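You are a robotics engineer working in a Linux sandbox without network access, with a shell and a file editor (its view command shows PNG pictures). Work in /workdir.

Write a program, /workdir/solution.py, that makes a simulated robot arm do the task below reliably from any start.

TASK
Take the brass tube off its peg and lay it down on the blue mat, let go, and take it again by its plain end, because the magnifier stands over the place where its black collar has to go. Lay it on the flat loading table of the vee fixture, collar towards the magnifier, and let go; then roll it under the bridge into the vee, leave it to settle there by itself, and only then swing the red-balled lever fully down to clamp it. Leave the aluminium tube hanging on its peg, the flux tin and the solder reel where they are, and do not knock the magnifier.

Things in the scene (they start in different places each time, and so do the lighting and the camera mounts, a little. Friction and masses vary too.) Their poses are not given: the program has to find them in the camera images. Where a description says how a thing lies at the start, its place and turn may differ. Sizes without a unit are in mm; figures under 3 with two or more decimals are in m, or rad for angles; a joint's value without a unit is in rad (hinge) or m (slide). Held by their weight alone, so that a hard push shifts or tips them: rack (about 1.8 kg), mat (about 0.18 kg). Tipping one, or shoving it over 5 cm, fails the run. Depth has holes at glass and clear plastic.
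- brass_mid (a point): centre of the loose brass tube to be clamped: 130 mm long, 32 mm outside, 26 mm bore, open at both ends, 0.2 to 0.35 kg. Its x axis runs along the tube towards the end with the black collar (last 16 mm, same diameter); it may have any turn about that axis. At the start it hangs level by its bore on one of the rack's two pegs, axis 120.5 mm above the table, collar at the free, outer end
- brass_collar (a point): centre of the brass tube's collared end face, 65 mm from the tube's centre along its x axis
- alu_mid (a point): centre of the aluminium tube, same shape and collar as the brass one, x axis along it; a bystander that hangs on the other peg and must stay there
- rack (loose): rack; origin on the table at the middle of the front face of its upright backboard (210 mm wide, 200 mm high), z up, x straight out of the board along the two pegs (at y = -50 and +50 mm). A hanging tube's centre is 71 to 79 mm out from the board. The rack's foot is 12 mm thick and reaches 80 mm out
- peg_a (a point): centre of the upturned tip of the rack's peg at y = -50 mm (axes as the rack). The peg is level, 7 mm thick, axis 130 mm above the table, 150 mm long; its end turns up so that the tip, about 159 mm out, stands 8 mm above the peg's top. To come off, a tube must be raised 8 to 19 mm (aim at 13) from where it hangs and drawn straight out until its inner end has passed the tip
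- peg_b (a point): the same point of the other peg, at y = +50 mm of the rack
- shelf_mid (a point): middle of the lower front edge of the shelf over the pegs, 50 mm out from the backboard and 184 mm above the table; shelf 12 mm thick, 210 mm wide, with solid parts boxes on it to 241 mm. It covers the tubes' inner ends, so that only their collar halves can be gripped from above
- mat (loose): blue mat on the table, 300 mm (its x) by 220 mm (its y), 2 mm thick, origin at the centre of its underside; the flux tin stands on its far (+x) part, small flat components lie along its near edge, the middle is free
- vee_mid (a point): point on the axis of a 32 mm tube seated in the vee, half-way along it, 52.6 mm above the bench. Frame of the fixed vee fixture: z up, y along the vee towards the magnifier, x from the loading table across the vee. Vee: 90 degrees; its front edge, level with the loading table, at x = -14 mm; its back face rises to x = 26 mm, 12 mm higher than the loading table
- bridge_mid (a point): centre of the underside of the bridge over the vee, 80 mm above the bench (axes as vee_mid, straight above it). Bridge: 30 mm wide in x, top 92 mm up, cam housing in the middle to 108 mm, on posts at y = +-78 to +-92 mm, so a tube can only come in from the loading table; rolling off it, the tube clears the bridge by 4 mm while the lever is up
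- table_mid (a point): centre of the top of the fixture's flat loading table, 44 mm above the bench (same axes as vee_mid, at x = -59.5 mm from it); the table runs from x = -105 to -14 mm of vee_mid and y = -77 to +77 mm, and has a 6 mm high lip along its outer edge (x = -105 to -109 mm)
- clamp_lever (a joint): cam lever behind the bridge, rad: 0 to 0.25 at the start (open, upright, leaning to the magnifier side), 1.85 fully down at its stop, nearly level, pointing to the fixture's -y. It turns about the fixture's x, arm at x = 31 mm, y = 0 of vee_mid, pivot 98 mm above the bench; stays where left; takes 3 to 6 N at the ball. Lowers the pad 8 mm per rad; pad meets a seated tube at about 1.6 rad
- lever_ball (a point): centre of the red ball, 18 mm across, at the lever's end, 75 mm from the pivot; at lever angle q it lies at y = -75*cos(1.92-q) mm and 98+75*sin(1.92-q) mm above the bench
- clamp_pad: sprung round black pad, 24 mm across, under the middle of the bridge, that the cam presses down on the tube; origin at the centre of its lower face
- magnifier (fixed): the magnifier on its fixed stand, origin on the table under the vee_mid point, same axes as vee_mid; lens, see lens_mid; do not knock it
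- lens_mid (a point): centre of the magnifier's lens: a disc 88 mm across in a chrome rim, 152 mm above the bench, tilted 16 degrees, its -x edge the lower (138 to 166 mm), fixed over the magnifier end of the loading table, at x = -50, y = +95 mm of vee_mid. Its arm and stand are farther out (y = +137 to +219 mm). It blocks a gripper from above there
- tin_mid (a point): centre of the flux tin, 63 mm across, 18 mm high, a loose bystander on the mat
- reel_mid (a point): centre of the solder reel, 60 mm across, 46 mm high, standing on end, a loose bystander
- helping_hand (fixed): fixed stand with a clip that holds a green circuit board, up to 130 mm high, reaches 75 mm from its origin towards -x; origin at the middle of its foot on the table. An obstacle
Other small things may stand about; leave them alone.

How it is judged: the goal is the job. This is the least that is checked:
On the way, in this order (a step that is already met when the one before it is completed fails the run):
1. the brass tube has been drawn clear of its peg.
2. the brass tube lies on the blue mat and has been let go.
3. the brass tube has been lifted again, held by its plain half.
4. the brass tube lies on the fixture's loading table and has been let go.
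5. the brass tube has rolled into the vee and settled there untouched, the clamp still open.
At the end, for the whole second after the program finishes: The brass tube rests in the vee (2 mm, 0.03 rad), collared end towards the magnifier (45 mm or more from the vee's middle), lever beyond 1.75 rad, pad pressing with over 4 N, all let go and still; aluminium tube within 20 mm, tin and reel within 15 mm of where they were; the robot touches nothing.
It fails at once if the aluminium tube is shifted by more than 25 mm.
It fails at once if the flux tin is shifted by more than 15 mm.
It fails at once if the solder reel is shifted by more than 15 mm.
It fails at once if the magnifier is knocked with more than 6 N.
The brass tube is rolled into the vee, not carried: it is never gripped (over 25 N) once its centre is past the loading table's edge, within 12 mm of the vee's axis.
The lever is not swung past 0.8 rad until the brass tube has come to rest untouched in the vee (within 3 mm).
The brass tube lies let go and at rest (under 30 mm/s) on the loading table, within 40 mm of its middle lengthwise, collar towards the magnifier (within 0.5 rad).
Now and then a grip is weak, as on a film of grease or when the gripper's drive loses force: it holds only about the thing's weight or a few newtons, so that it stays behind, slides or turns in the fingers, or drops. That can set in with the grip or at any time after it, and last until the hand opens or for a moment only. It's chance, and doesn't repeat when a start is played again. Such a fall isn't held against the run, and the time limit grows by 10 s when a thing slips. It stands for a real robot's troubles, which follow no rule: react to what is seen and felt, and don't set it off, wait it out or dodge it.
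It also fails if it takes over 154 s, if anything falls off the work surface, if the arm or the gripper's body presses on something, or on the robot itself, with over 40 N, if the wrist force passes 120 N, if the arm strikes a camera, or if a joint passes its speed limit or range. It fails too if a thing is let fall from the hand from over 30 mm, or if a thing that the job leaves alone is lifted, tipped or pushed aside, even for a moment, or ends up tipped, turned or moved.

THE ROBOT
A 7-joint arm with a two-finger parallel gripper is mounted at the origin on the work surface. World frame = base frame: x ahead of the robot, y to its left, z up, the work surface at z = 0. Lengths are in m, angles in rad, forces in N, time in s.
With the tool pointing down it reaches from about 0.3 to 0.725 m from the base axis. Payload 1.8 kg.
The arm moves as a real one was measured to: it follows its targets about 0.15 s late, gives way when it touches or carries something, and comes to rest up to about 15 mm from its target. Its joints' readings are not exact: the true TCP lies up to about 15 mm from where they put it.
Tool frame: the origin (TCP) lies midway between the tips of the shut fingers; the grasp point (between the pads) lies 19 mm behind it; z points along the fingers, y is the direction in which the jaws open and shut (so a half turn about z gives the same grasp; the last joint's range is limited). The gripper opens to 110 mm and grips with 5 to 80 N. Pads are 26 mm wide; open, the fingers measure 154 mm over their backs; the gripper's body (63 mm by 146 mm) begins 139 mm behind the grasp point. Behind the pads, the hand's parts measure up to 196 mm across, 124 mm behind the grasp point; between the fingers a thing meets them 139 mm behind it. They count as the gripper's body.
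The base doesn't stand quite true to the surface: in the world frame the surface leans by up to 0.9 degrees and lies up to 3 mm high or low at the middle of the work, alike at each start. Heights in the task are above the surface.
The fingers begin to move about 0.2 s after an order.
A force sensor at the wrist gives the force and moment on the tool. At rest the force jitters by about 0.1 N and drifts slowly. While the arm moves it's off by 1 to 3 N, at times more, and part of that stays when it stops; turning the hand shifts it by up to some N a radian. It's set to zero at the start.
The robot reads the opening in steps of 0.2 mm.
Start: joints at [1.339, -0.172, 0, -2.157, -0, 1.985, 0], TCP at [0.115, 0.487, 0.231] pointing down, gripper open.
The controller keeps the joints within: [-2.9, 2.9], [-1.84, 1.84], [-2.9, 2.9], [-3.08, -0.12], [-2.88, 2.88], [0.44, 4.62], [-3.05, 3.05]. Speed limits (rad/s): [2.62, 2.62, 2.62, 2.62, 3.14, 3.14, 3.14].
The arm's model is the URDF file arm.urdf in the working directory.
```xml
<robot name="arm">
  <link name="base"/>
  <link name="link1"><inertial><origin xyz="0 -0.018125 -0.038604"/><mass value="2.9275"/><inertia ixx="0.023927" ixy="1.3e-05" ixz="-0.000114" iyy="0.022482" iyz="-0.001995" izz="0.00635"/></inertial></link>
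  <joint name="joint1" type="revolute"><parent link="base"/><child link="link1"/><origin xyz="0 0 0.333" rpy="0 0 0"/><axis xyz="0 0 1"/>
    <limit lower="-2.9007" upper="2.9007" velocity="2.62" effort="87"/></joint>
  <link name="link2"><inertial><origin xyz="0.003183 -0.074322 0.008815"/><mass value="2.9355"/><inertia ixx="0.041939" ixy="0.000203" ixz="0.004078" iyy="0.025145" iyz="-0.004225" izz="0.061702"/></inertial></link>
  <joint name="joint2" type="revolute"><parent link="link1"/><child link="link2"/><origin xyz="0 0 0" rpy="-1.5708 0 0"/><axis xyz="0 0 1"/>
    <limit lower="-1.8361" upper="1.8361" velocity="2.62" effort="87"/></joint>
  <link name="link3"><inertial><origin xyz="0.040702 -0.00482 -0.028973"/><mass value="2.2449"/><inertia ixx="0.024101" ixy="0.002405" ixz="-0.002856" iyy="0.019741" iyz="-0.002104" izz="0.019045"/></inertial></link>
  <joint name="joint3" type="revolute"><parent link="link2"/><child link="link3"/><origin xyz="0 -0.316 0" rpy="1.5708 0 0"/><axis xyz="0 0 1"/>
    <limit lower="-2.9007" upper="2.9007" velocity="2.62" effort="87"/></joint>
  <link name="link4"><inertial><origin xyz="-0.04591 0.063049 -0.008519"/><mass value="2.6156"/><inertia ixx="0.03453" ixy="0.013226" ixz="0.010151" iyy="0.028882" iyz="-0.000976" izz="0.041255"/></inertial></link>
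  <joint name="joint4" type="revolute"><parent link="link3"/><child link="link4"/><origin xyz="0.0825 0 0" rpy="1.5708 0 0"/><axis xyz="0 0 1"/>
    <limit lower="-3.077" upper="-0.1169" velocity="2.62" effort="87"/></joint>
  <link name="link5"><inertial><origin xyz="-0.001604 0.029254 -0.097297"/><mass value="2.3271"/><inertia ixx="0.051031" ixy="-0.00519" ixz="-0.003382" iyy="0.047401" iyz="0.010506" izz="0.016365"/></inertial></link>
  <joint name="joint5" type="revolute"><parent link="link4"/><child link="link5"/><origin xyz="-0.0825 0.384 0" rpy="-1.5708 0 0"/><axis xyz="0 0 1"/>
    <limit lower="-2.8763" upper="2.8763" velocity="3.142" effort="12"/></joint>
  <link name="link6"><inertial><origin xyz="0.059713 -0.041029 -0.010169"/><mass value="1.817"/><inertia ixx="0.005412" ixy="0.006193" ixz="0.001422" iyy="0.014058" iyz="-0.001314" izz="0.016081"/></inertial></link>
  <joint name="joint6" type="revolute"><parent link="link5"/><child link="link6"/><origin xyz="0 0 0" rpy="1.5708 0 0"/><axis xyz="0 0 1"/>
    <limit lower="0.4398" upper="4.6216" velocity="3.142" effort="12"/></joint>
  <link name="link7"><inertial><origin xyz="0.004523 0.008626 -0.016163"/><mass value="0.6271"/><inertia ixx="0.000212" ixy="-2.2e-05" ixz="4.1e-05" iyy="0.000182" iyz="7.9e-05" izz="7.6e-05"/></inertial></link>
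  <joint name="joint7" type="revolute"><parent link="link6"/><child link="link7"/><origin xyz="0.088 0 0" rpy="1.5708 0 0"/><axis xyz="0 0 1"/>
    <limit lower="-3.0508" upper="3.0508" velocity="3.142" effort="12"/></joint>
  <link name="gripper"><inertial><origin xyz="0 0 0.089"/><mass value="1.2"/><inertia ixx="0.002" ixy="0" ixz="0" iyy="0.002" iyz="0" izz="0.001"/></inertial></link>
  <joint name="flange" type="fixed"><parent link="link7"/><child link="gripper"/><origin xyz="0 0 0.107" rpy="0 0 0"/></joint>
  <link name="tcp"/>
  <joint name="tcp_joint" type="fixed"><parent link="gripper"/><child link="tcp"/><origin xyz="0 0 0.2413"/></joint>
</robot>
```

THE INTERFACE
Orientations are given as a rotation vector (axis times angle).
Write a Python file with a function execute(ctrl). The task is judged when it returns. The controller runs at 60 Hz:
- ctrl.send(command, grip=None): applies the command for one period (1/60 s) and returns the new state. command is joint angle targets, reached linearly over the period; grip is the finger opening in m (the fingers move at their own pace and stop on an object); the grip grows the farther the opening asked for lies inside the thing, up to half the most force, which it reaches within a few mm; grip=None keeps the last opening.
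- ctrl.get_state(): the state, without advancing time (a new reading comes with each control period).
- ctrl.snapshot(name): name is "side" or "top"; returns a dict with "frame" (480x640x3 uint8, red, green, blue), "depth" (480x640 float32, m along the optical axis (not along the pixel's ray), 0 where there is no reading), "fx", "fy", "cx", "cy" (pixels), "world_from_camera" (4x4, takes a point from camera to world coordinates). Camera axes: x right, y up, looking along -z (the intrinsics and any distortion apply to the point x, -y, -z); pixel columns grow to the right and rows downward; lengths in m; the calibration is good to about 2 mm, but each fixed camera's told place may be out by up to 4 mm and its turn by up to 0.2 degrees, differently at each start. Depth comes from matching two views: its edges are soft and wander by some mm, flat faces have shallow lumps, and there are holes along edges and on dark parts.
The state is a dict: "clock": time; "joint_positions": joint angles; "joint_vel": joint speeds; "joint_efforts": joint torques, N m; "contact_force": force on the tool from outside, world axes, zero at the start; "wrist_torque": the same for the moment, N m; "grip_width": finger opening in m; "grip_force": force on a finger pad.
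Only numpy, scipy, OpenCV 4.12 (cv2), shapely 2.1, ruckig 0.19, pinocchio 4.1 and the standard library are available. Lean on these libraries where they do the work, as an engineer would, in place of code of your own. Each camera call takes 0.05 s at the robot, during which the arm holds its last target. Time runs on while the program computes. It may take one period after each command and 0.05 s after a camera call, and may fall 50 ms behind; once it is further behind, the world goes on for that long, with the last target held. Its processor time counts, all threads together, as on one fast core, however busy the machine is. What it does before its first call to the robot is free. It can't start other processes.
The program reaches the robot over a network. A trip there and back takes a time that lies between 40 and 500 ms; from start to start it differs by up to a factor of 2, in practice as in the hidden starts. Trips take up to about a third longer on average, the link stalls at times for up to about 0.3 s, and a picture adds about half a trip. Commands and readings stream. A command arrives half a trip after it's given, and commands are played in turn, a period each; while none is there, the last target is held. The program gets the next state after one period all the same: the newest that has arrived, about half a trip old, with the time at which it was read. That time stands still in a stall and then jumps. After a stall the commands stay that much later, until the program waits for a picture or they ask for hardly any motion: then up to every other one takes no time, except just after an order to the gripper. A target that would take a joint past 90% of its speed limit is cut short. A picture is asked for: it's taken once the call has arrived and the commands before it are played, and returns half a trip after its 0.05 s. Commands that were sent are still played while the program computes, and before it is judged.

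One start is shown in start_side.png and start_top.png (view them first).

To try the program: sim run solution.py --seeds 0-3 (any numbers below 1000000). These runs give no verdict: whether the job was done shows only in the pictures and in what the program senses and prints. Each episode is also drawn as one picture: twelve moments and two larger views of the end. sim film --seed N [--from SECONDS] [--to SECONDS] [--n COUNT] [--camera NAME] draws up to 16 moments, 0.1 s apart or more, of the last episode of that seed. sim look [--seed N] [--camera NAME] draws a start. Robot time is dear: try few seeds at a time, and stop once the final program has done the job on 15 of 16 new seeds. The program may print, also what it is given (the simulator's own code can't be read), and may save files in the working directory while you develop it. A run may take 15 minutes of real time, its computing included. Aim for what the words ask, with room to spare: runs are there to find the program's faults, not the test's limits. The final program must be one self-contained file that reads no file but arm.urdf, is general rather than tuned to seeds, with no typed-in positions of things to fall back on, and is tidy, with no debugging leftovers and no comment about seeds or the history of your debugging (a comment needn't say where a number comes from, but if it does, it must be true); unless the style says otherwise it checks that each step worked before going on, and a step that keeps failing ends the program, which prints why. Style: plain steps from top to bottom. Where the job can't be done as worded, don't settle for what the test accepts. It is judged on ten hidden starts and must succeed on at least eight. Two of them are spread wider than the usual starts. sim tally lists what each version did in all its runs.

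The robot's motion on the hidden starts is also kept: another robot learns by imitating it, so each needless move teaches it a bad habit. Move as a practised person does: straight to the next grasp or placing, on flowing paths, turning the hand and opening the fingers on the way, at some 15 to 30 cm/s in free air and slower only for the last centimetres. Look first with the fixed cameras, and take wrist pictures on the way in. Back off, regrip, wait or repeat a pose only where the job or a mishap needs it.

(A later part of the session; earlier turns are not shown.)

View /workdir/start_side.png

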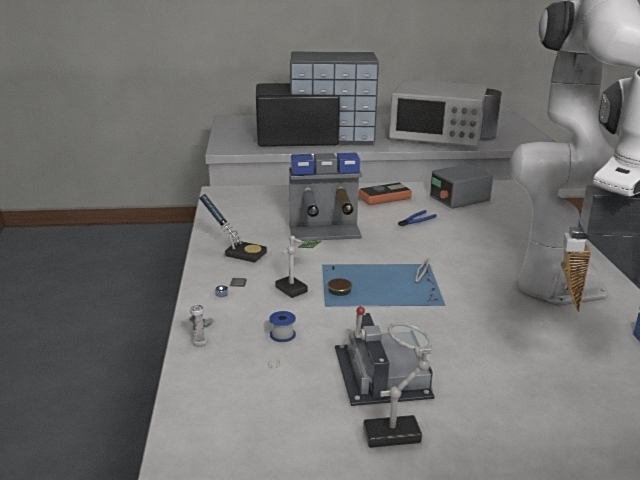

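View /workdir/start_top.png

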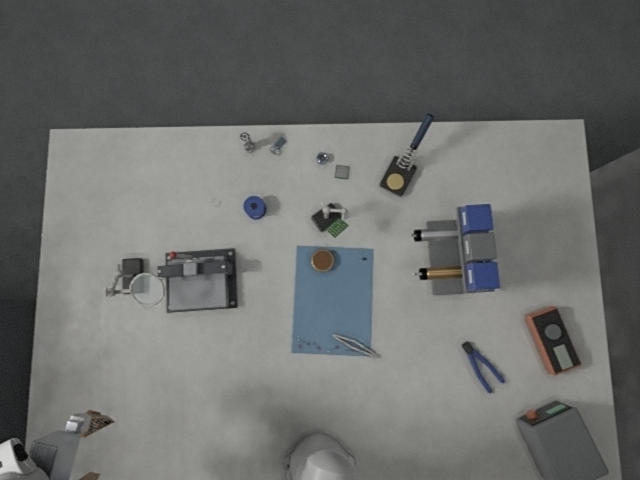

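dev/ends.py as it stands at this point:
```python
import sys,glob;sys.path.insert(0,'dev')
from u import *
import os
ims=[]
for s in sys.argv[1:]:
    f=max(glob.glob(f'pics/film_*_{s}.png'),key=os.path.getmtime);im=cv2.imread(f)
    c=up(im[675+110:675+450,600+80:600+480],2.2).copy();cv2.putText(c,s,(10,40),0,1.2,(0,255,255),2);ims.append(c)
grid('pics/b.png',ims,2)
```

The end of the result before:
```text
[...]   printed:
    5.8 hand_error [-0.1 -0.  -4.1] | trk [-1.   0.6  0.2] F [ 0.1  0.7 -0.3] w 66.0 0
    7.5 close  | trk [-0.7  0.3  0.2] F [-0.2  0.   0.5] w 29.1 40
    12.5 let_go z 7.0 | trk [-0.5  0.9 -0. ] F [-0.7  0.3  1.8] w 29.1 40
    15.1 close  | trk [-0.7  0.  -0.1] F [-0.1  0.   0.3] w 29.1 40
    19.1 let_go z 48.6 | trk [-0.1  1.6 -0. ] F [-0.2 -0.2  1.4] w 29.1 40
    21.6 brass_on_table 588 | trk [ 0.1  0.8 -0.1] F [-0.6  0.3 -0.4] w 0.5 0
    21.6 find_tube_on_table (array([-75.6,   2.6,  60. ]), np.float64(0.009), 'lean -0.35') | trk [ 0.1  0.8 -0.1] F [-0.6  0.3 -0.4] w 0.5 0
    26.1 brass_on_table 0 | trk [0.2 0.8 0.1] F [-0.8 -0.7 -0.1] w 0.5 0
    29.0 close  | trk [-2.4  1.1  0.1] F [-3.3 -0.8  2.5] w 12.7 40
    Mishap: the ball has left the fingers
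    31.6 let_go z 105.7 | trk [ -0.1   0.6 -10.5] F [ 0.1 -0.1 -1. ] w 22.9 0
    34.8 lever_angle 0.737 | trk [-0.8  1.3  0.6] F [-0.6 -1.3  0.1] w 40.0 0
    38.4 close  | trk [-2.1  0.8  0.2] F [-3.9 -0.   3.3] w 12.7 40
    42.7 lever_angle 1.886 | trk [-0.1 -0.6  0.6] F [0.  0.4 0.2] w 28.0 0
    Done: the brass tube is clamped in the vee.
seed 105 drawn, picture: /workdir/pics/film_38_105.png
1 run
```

```bash
cd /workdir && python -m pyflakes solution.py 2>&1 | head -3; sim run solution.py --seeds 200-203 | grep -v drawn; python dev/ends.py 200 201 202 203; sim tally | tail -1
```

View /workdir/pics/b.png

```text
seed 200: ran (38.07 s, 0.12 s of it while the program computed)
  peaks (forces smoothed over 0.04 s; joint_speed as a share of its limit): {'wrist_N': 12.08, 'joint_speed': 0.42}
  printed:
    Done: the brass tube is clamped in the vee.
seed 201: ran (47.18 s, 0.12 s of it while the program computed)
  peaks (forces smoothed over 0.04 s; joint_speed as a share of its limit): {'wrist_N': 12.4, 'joint_speed': 0.43}
  printed:
    Mishap: the tube slips in the fingers
    Done: the brass tube is clamped in the vee.
seed 202: ran (38.23 s, 0.1 s of it while the program computed)
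  peaks (forces smoothed over 0.04 s; joint_speed as a share of its limit): {'wrist_N': 11.68, 'joint_speed': 0.43}
  printed:
    Done: the brass tube is clamped in the vee.
seed 203: ran (49.16 s, 0.15 s of it while the program computed)
  peaks (forces smoothed over 0.04 s; joint_speed as a share of its limit): {'wrist_N': 11.93, 'joint_speed': 0.4}
  printed:
    Mishap: the tube slips in the fingers
    Done: the brass tube is clamped in the vee.
4 run
version 14, solution.py as it stands: 4 runs, on seeds 200-203; peak wrist force 12 N, highest fall 1 mm, largest shift of a thing to be left alone 0 mm
```

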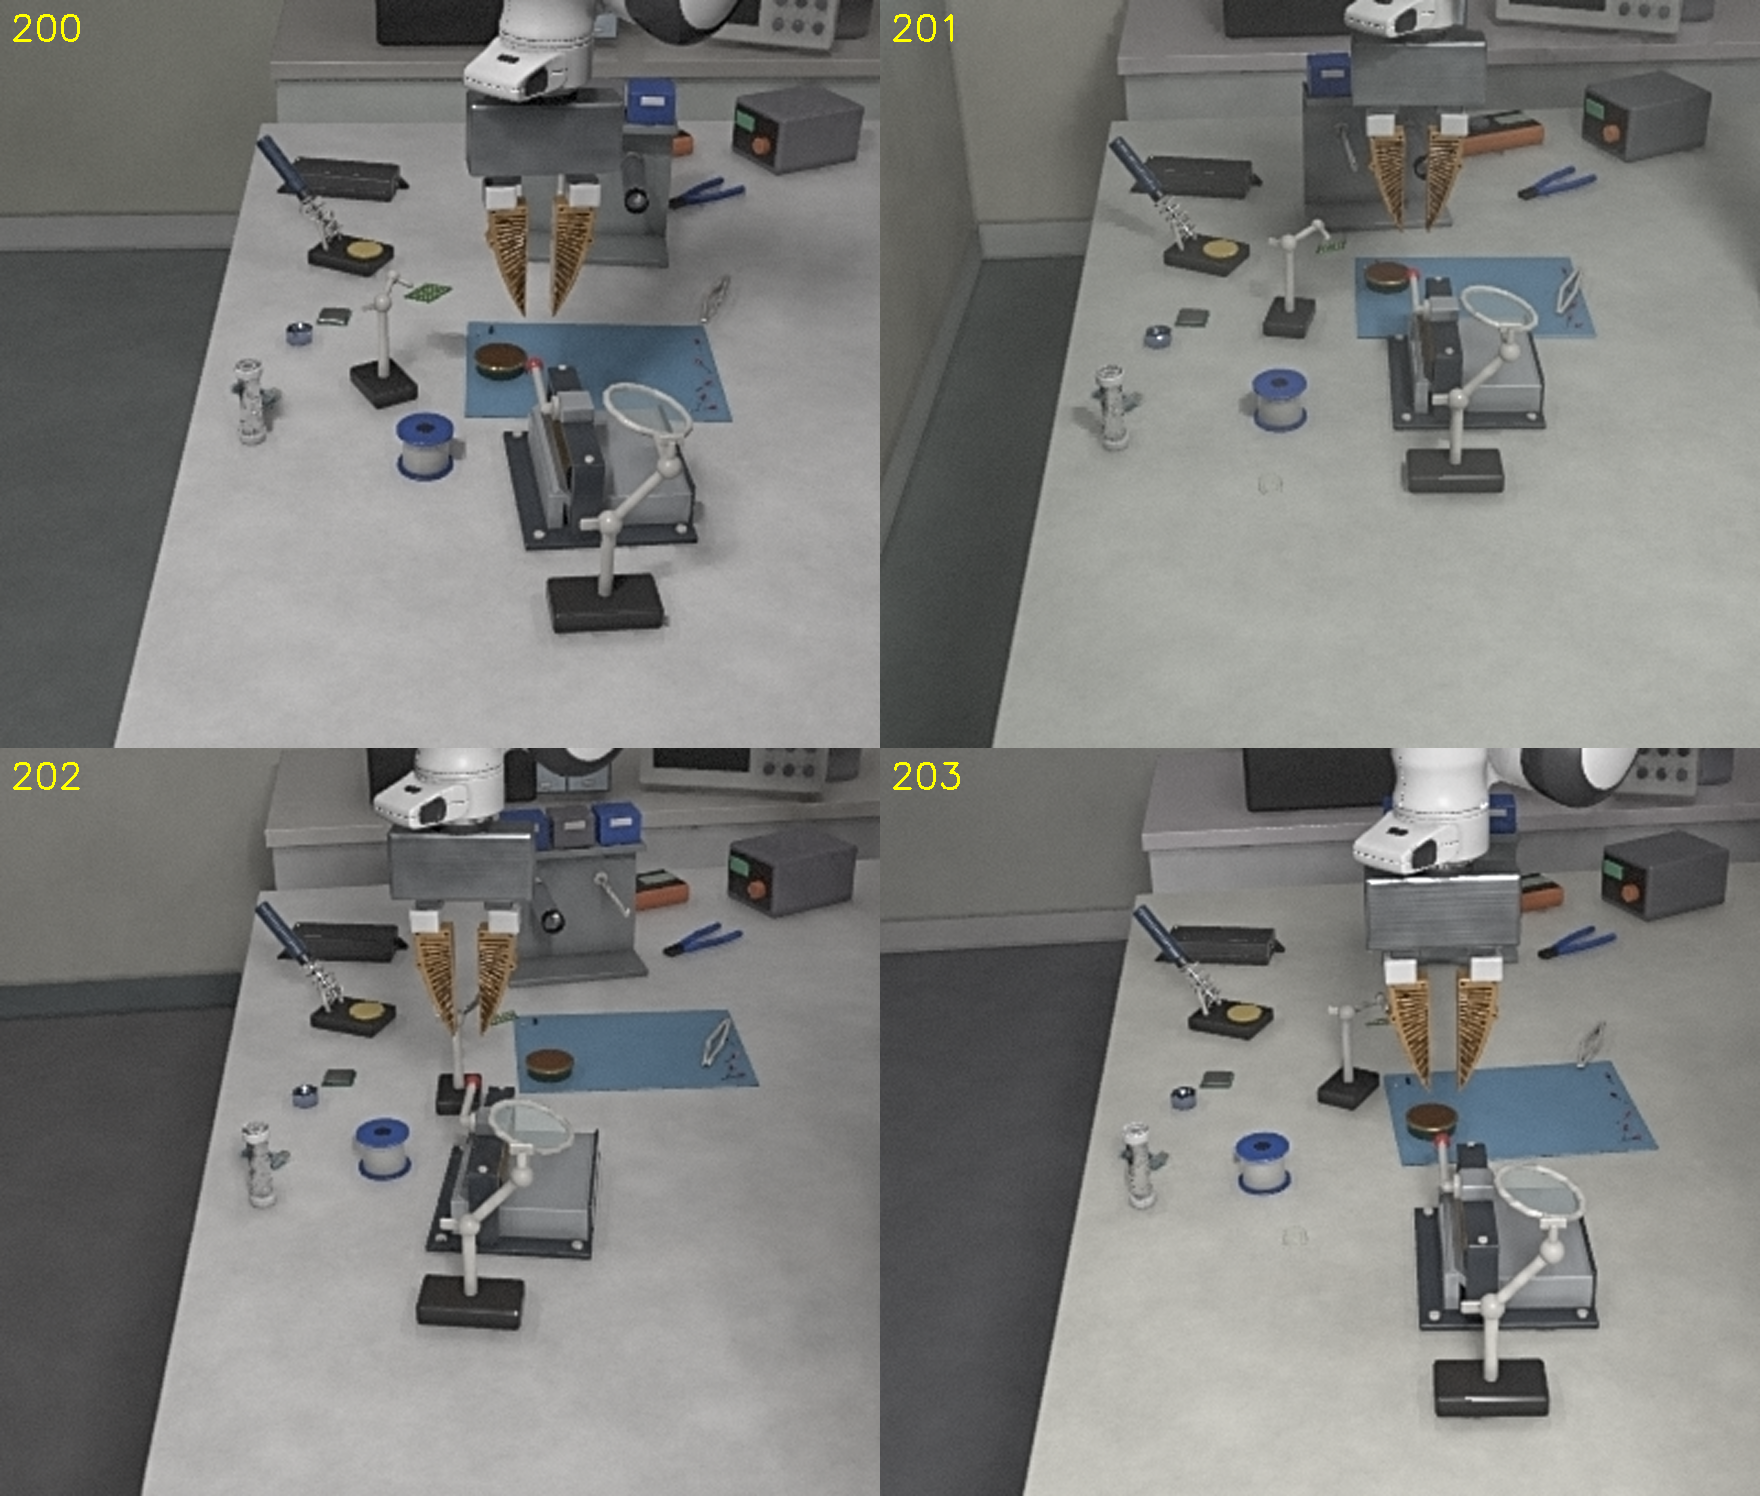

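```bash
cd /workdir && sim film --seed 201 --from 9 --to 31 --n 16 --camera side; sim film --seed 203 --from 9 --to 33 --n 16 --camera side
```

```text
picture: /workdir/pics/part_5_201.png
picture: /workdir/pics/part_6_203.png
```

View /workdir/pics/part_5_201.png

View /workdir/pics/part_6_203.png

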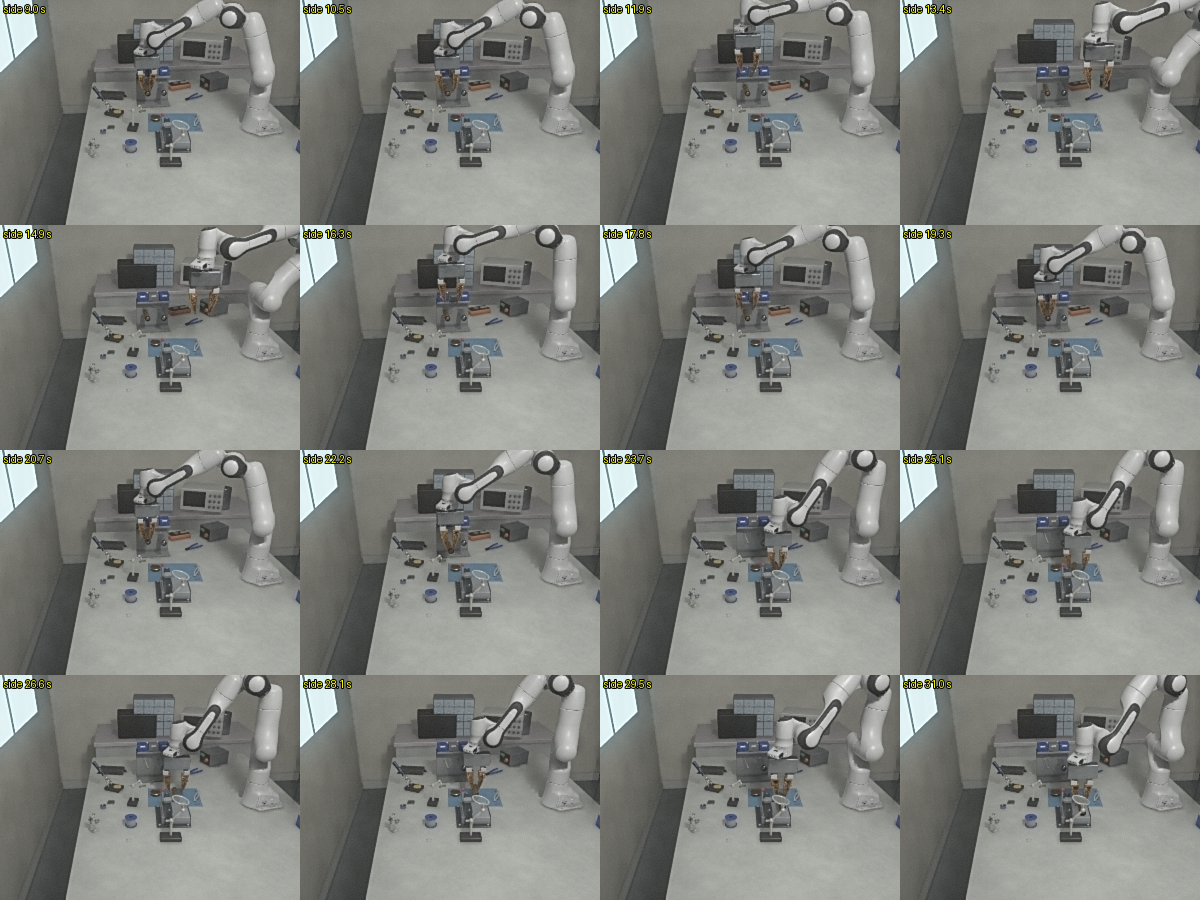

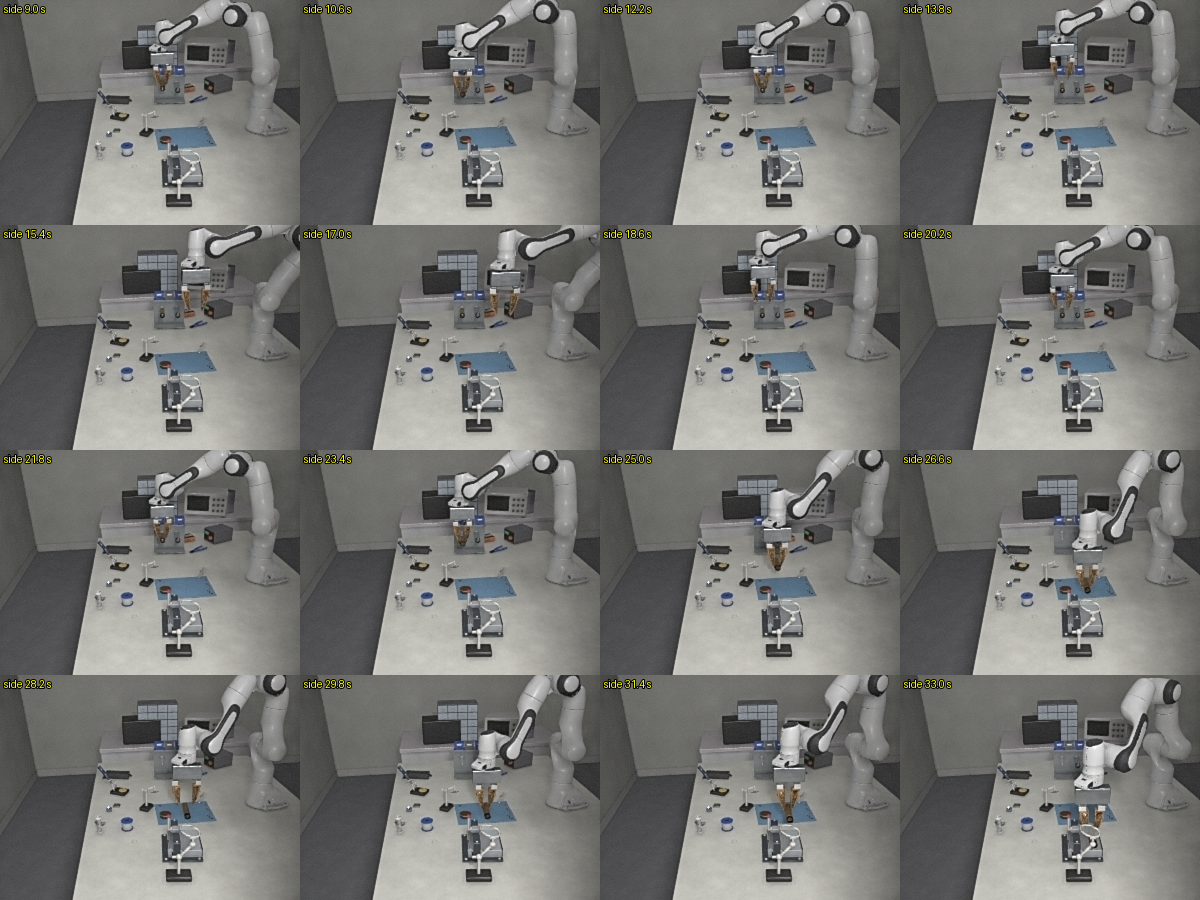

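```bash
cd /workdir && sim run solution.py --seeds 204-207 | grep -v drawn; python dev/ends.py 204 205 206 207; sim tally | tail -1
```

View /workdir/pics/b.png

```text
seed 204: ran (37.04 s, 0.12 s of it while the program computed)
  peaks (forces smoothed over 0.04 s; joint_speed as a share of its limit): {'wrist_N': 12.0, 'joint_speed': 0.41}
  printed:
    Done: the brass tube is clamped in the vee.
seed 205: ran (38.13 s, 0.12 s of it while the program computed)
  peaks (forces smoothed over 0.04 s; joint_speed as a share of its limit): {'wrist_N': 13.1, 'joint_speed': 0.42}
  printed:
    Done: the brass tube is clamped in the vee.
seed 206: ran (36.97 s, 0.12 s of it while the program computed)
  peaks (forces smoothed over 0.04 s; joint_speed as a share of its limit): {'wrist_N': 13.56, 'joint_speed': 0.39}
  printed:
    Done: the brass tube is clamped in the vee.
seed 207: ran (37.23 s, 0.13 s of it while the program computed)
  peaks (forces smoothed over 0.04 s; joint_speed as a share of its limit): {'wrist_N': 9.61, 'joint_speed': 0.43}
  printed:
    Done: the brass tube is clamped in the vee.
4 run
version 14, solution.py as it stands: 8 runs, on seeds 200-207; peak wrist force 14 N, highest fall 2 mm, largest shift of a thing to be left alone 0 mm
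```

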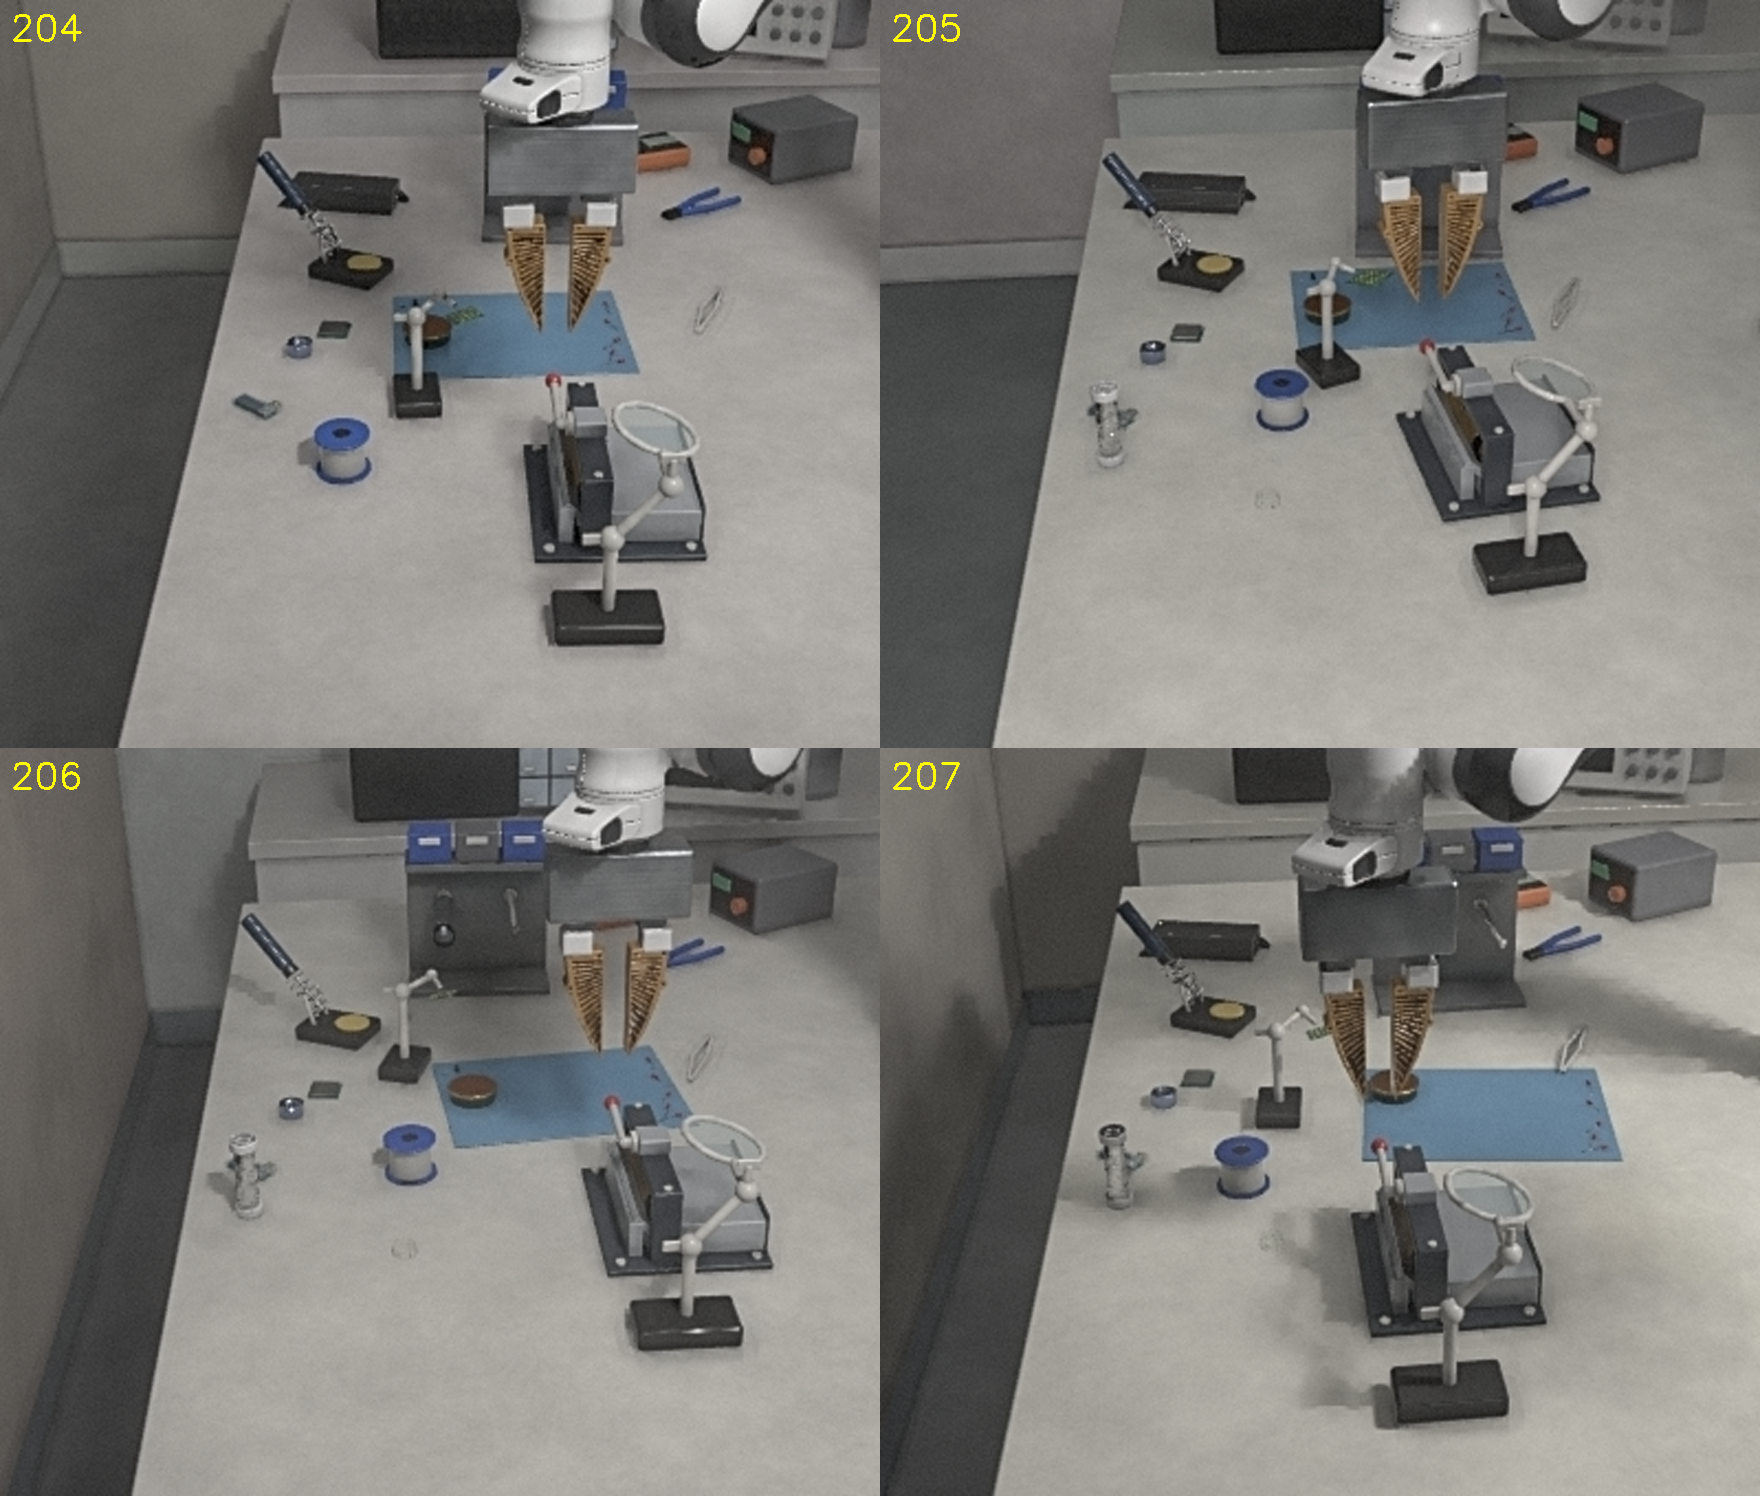

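```bash
cd /workdir && sim run solution.py --seeds 208-211 | grep -v drawn; python dev/ends.py 208 209 210 211; sim tally | tail -1
```

View /workdir/pics/b.png

```text
seed 208: ran (36.28 s, 0.12 s of it while the program computed)
  peaks (forces smoothed over 0.04 s; joint_speed as a share of its limit): {'wrist_N': 12.5, 'joint_speed': 0.45}
  printed:
    Done: the brass tube is clamped in the vee.
seed 209: ran (37.98 s, 0.12 s of it while the program computed)
  peaks (forces smoothed over 0.04 s; joint_speed as a share of its limit): {'wrist_N': 12.85, 'joint_speed': 0.43}
  printed:
    Done: the brass tube is clamped in the vee.
seed 210: ran (37.94 s, 0.11 s of it while the program computed)
  peaks (forces smoothed over 0.04 s; joint_speed as a share of its limit): {'wrist_N': 11.33, 'joint_speed': 0.41}
  printed:
    Done: the brass tube is clamped in the vee.
seed 211: ran (34.93 s, 0.12 s of it while the program computed)
  peaks (forces smoothed over 0.04 s; joint_speed as a share of its limit): {'wrist_N': 11.19, 'joint_speed': 0.47}
  printed:
    Done: the brass tube is clamped in the vee.
4 run
version 14, solution.py as it stands: 12 runs, on seeds 200-211; peak wrist force 14 N, highest fall 2 mm, largest shift of a thing to be left alone 0 mm
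```

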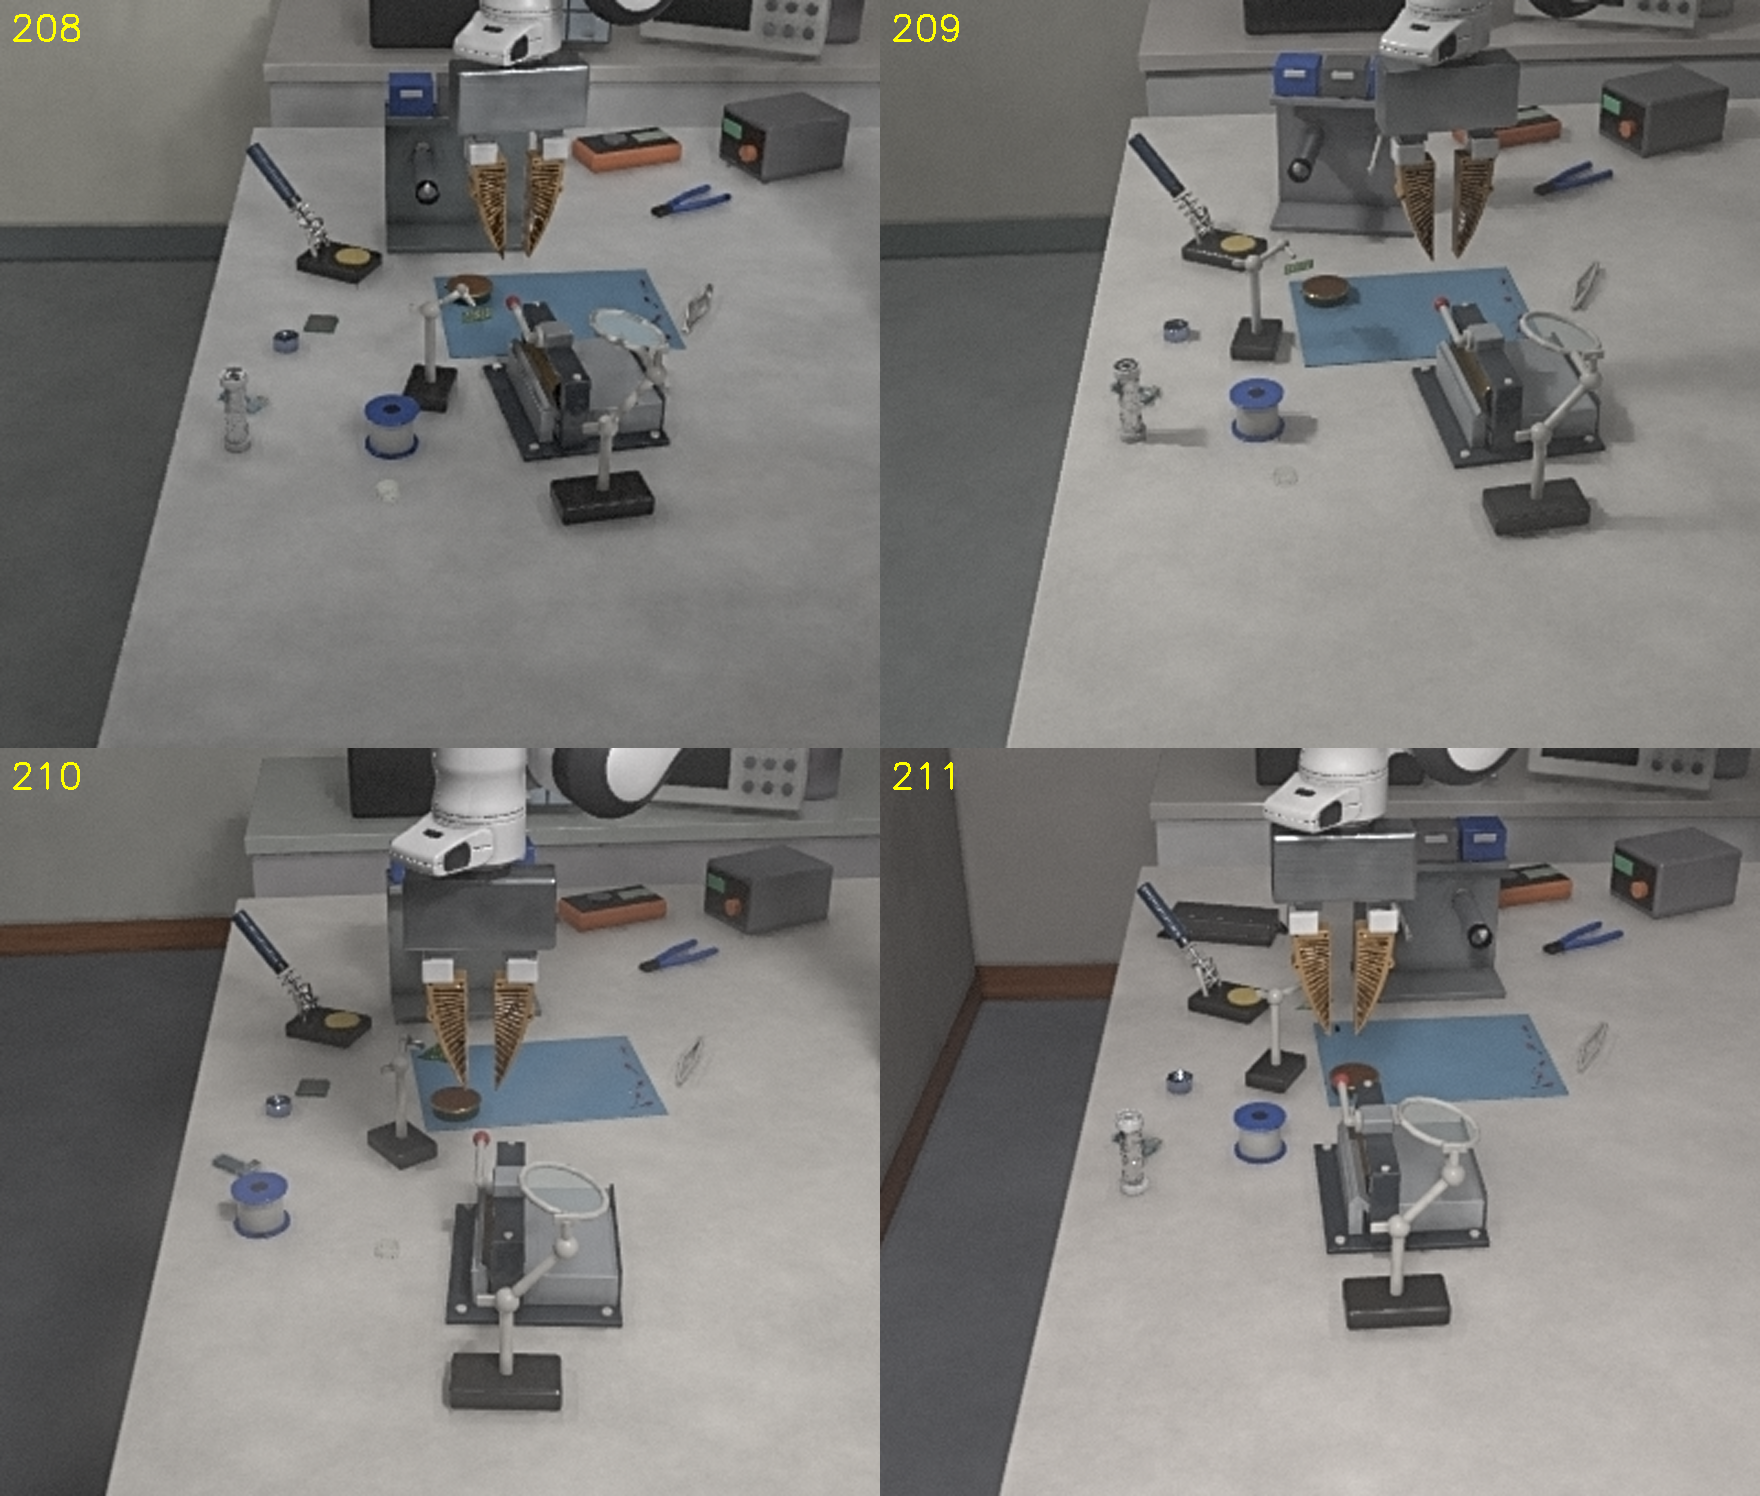

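```bash
cd /workdir && sim run solution.py --seeds 212-215 | grep -v drawn; python dev/ends.py 212 213 214 215; sim tally | tail -6; grep -n -i -E "seed|debug|pickle|open\(" solution.py; wc -l solution.py
```

View /workdir/pics/b.png

```text
seed 212: ran (39.03 s, 0.11 s of it while the program computed)
  peaks (forces smoothed over 0.04 s; joint_speed as a share of its limit): {'wrist_N': 11.88, 'joint_speed': 0.39}
  printed:
    Done: the brass tube is clamped in the vee.
seed 213: ran (38.53 s, 0.11 s of it while the program computed)
  peaks (forces smoothed over 0.04 s; joint_speed as a share of its limit): {'wrist_N': 12.06, 'joint_speed': 0.48}
  printed:
    Done: the brass tube is clamped in the vee.
seed 214: ran (35.73 s, 0.12 s of it while the program computed)
  peaks (forces smoothed over 0.04 s; joint_speed as a share of its limit): {'wrist_N': 12.36, 'joint_speed': 0.44}
  printed:
    Done: the brass tube is clamped in the vee.
seed 215: ran (37.48 s, 0.11 s of it while the program computed)
  peaks (forces smoothed over 0.04 s; joint_speed as a share of its limit): {'wrist_N': 13.25, 'joint_speed': 0.4}
  printed:
    Done: the brass tube is clamped in the vee.
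4 run
version 9, dev/logged.py: 1 runs, on seeds 5; peak wrist force 12 N, highest fall 24 mm, largest shift of a thing to be left alone 17 mm
version 10, dev/logged.py: 1 runs, on seeds 4; peak wrist force 24 N, highest fall 1 mm, largest shift of a thing to be left alone 0 mm
version 11, dev/logged.py: 1 runs, on seeds 5; peak wrist force 13 N, highest fall 2 mm, largest shift of a thing to be left alone 0 mm
version 12, solution.py: 8 runs, on seeds 100-107; peak wrist force 21 N, highest fall 1 mm, largest shift of a thing to be left alone 0 mm
version 13, dev/logged.py: 1 runs, on seeds 105; peak wrist force 13 N, highest fall 1 mm, largest shift of a thing to be left alone 0 mm
version 14, solution.py as it stands: 16 runs, on seeds 200-215; peak wrist force 14 N, highest fall 2 mm, largest shift of a thing to be left alone 0 mm
1051 solution.py
```

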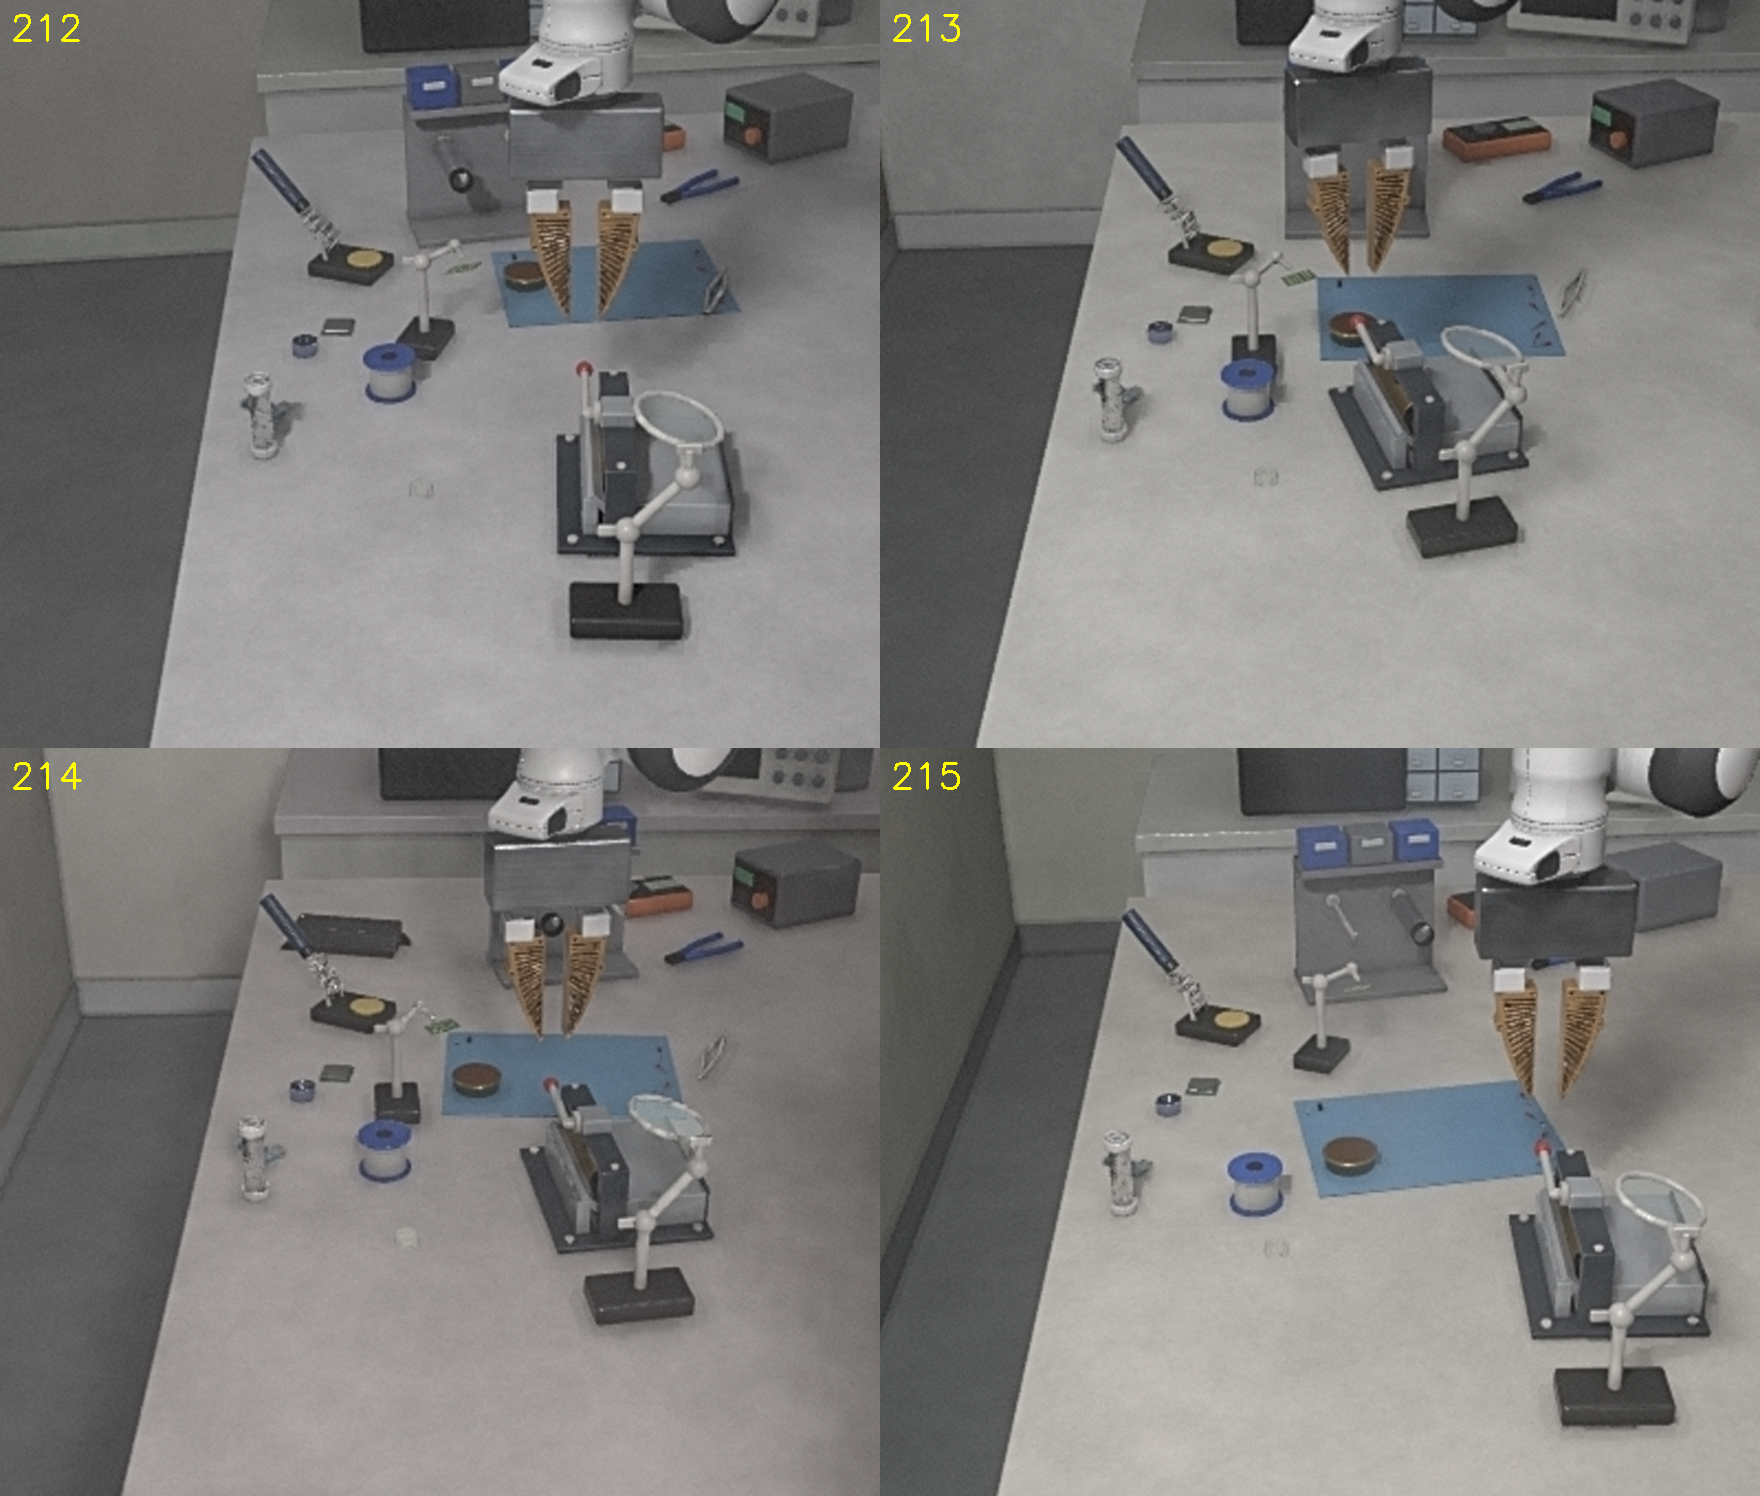

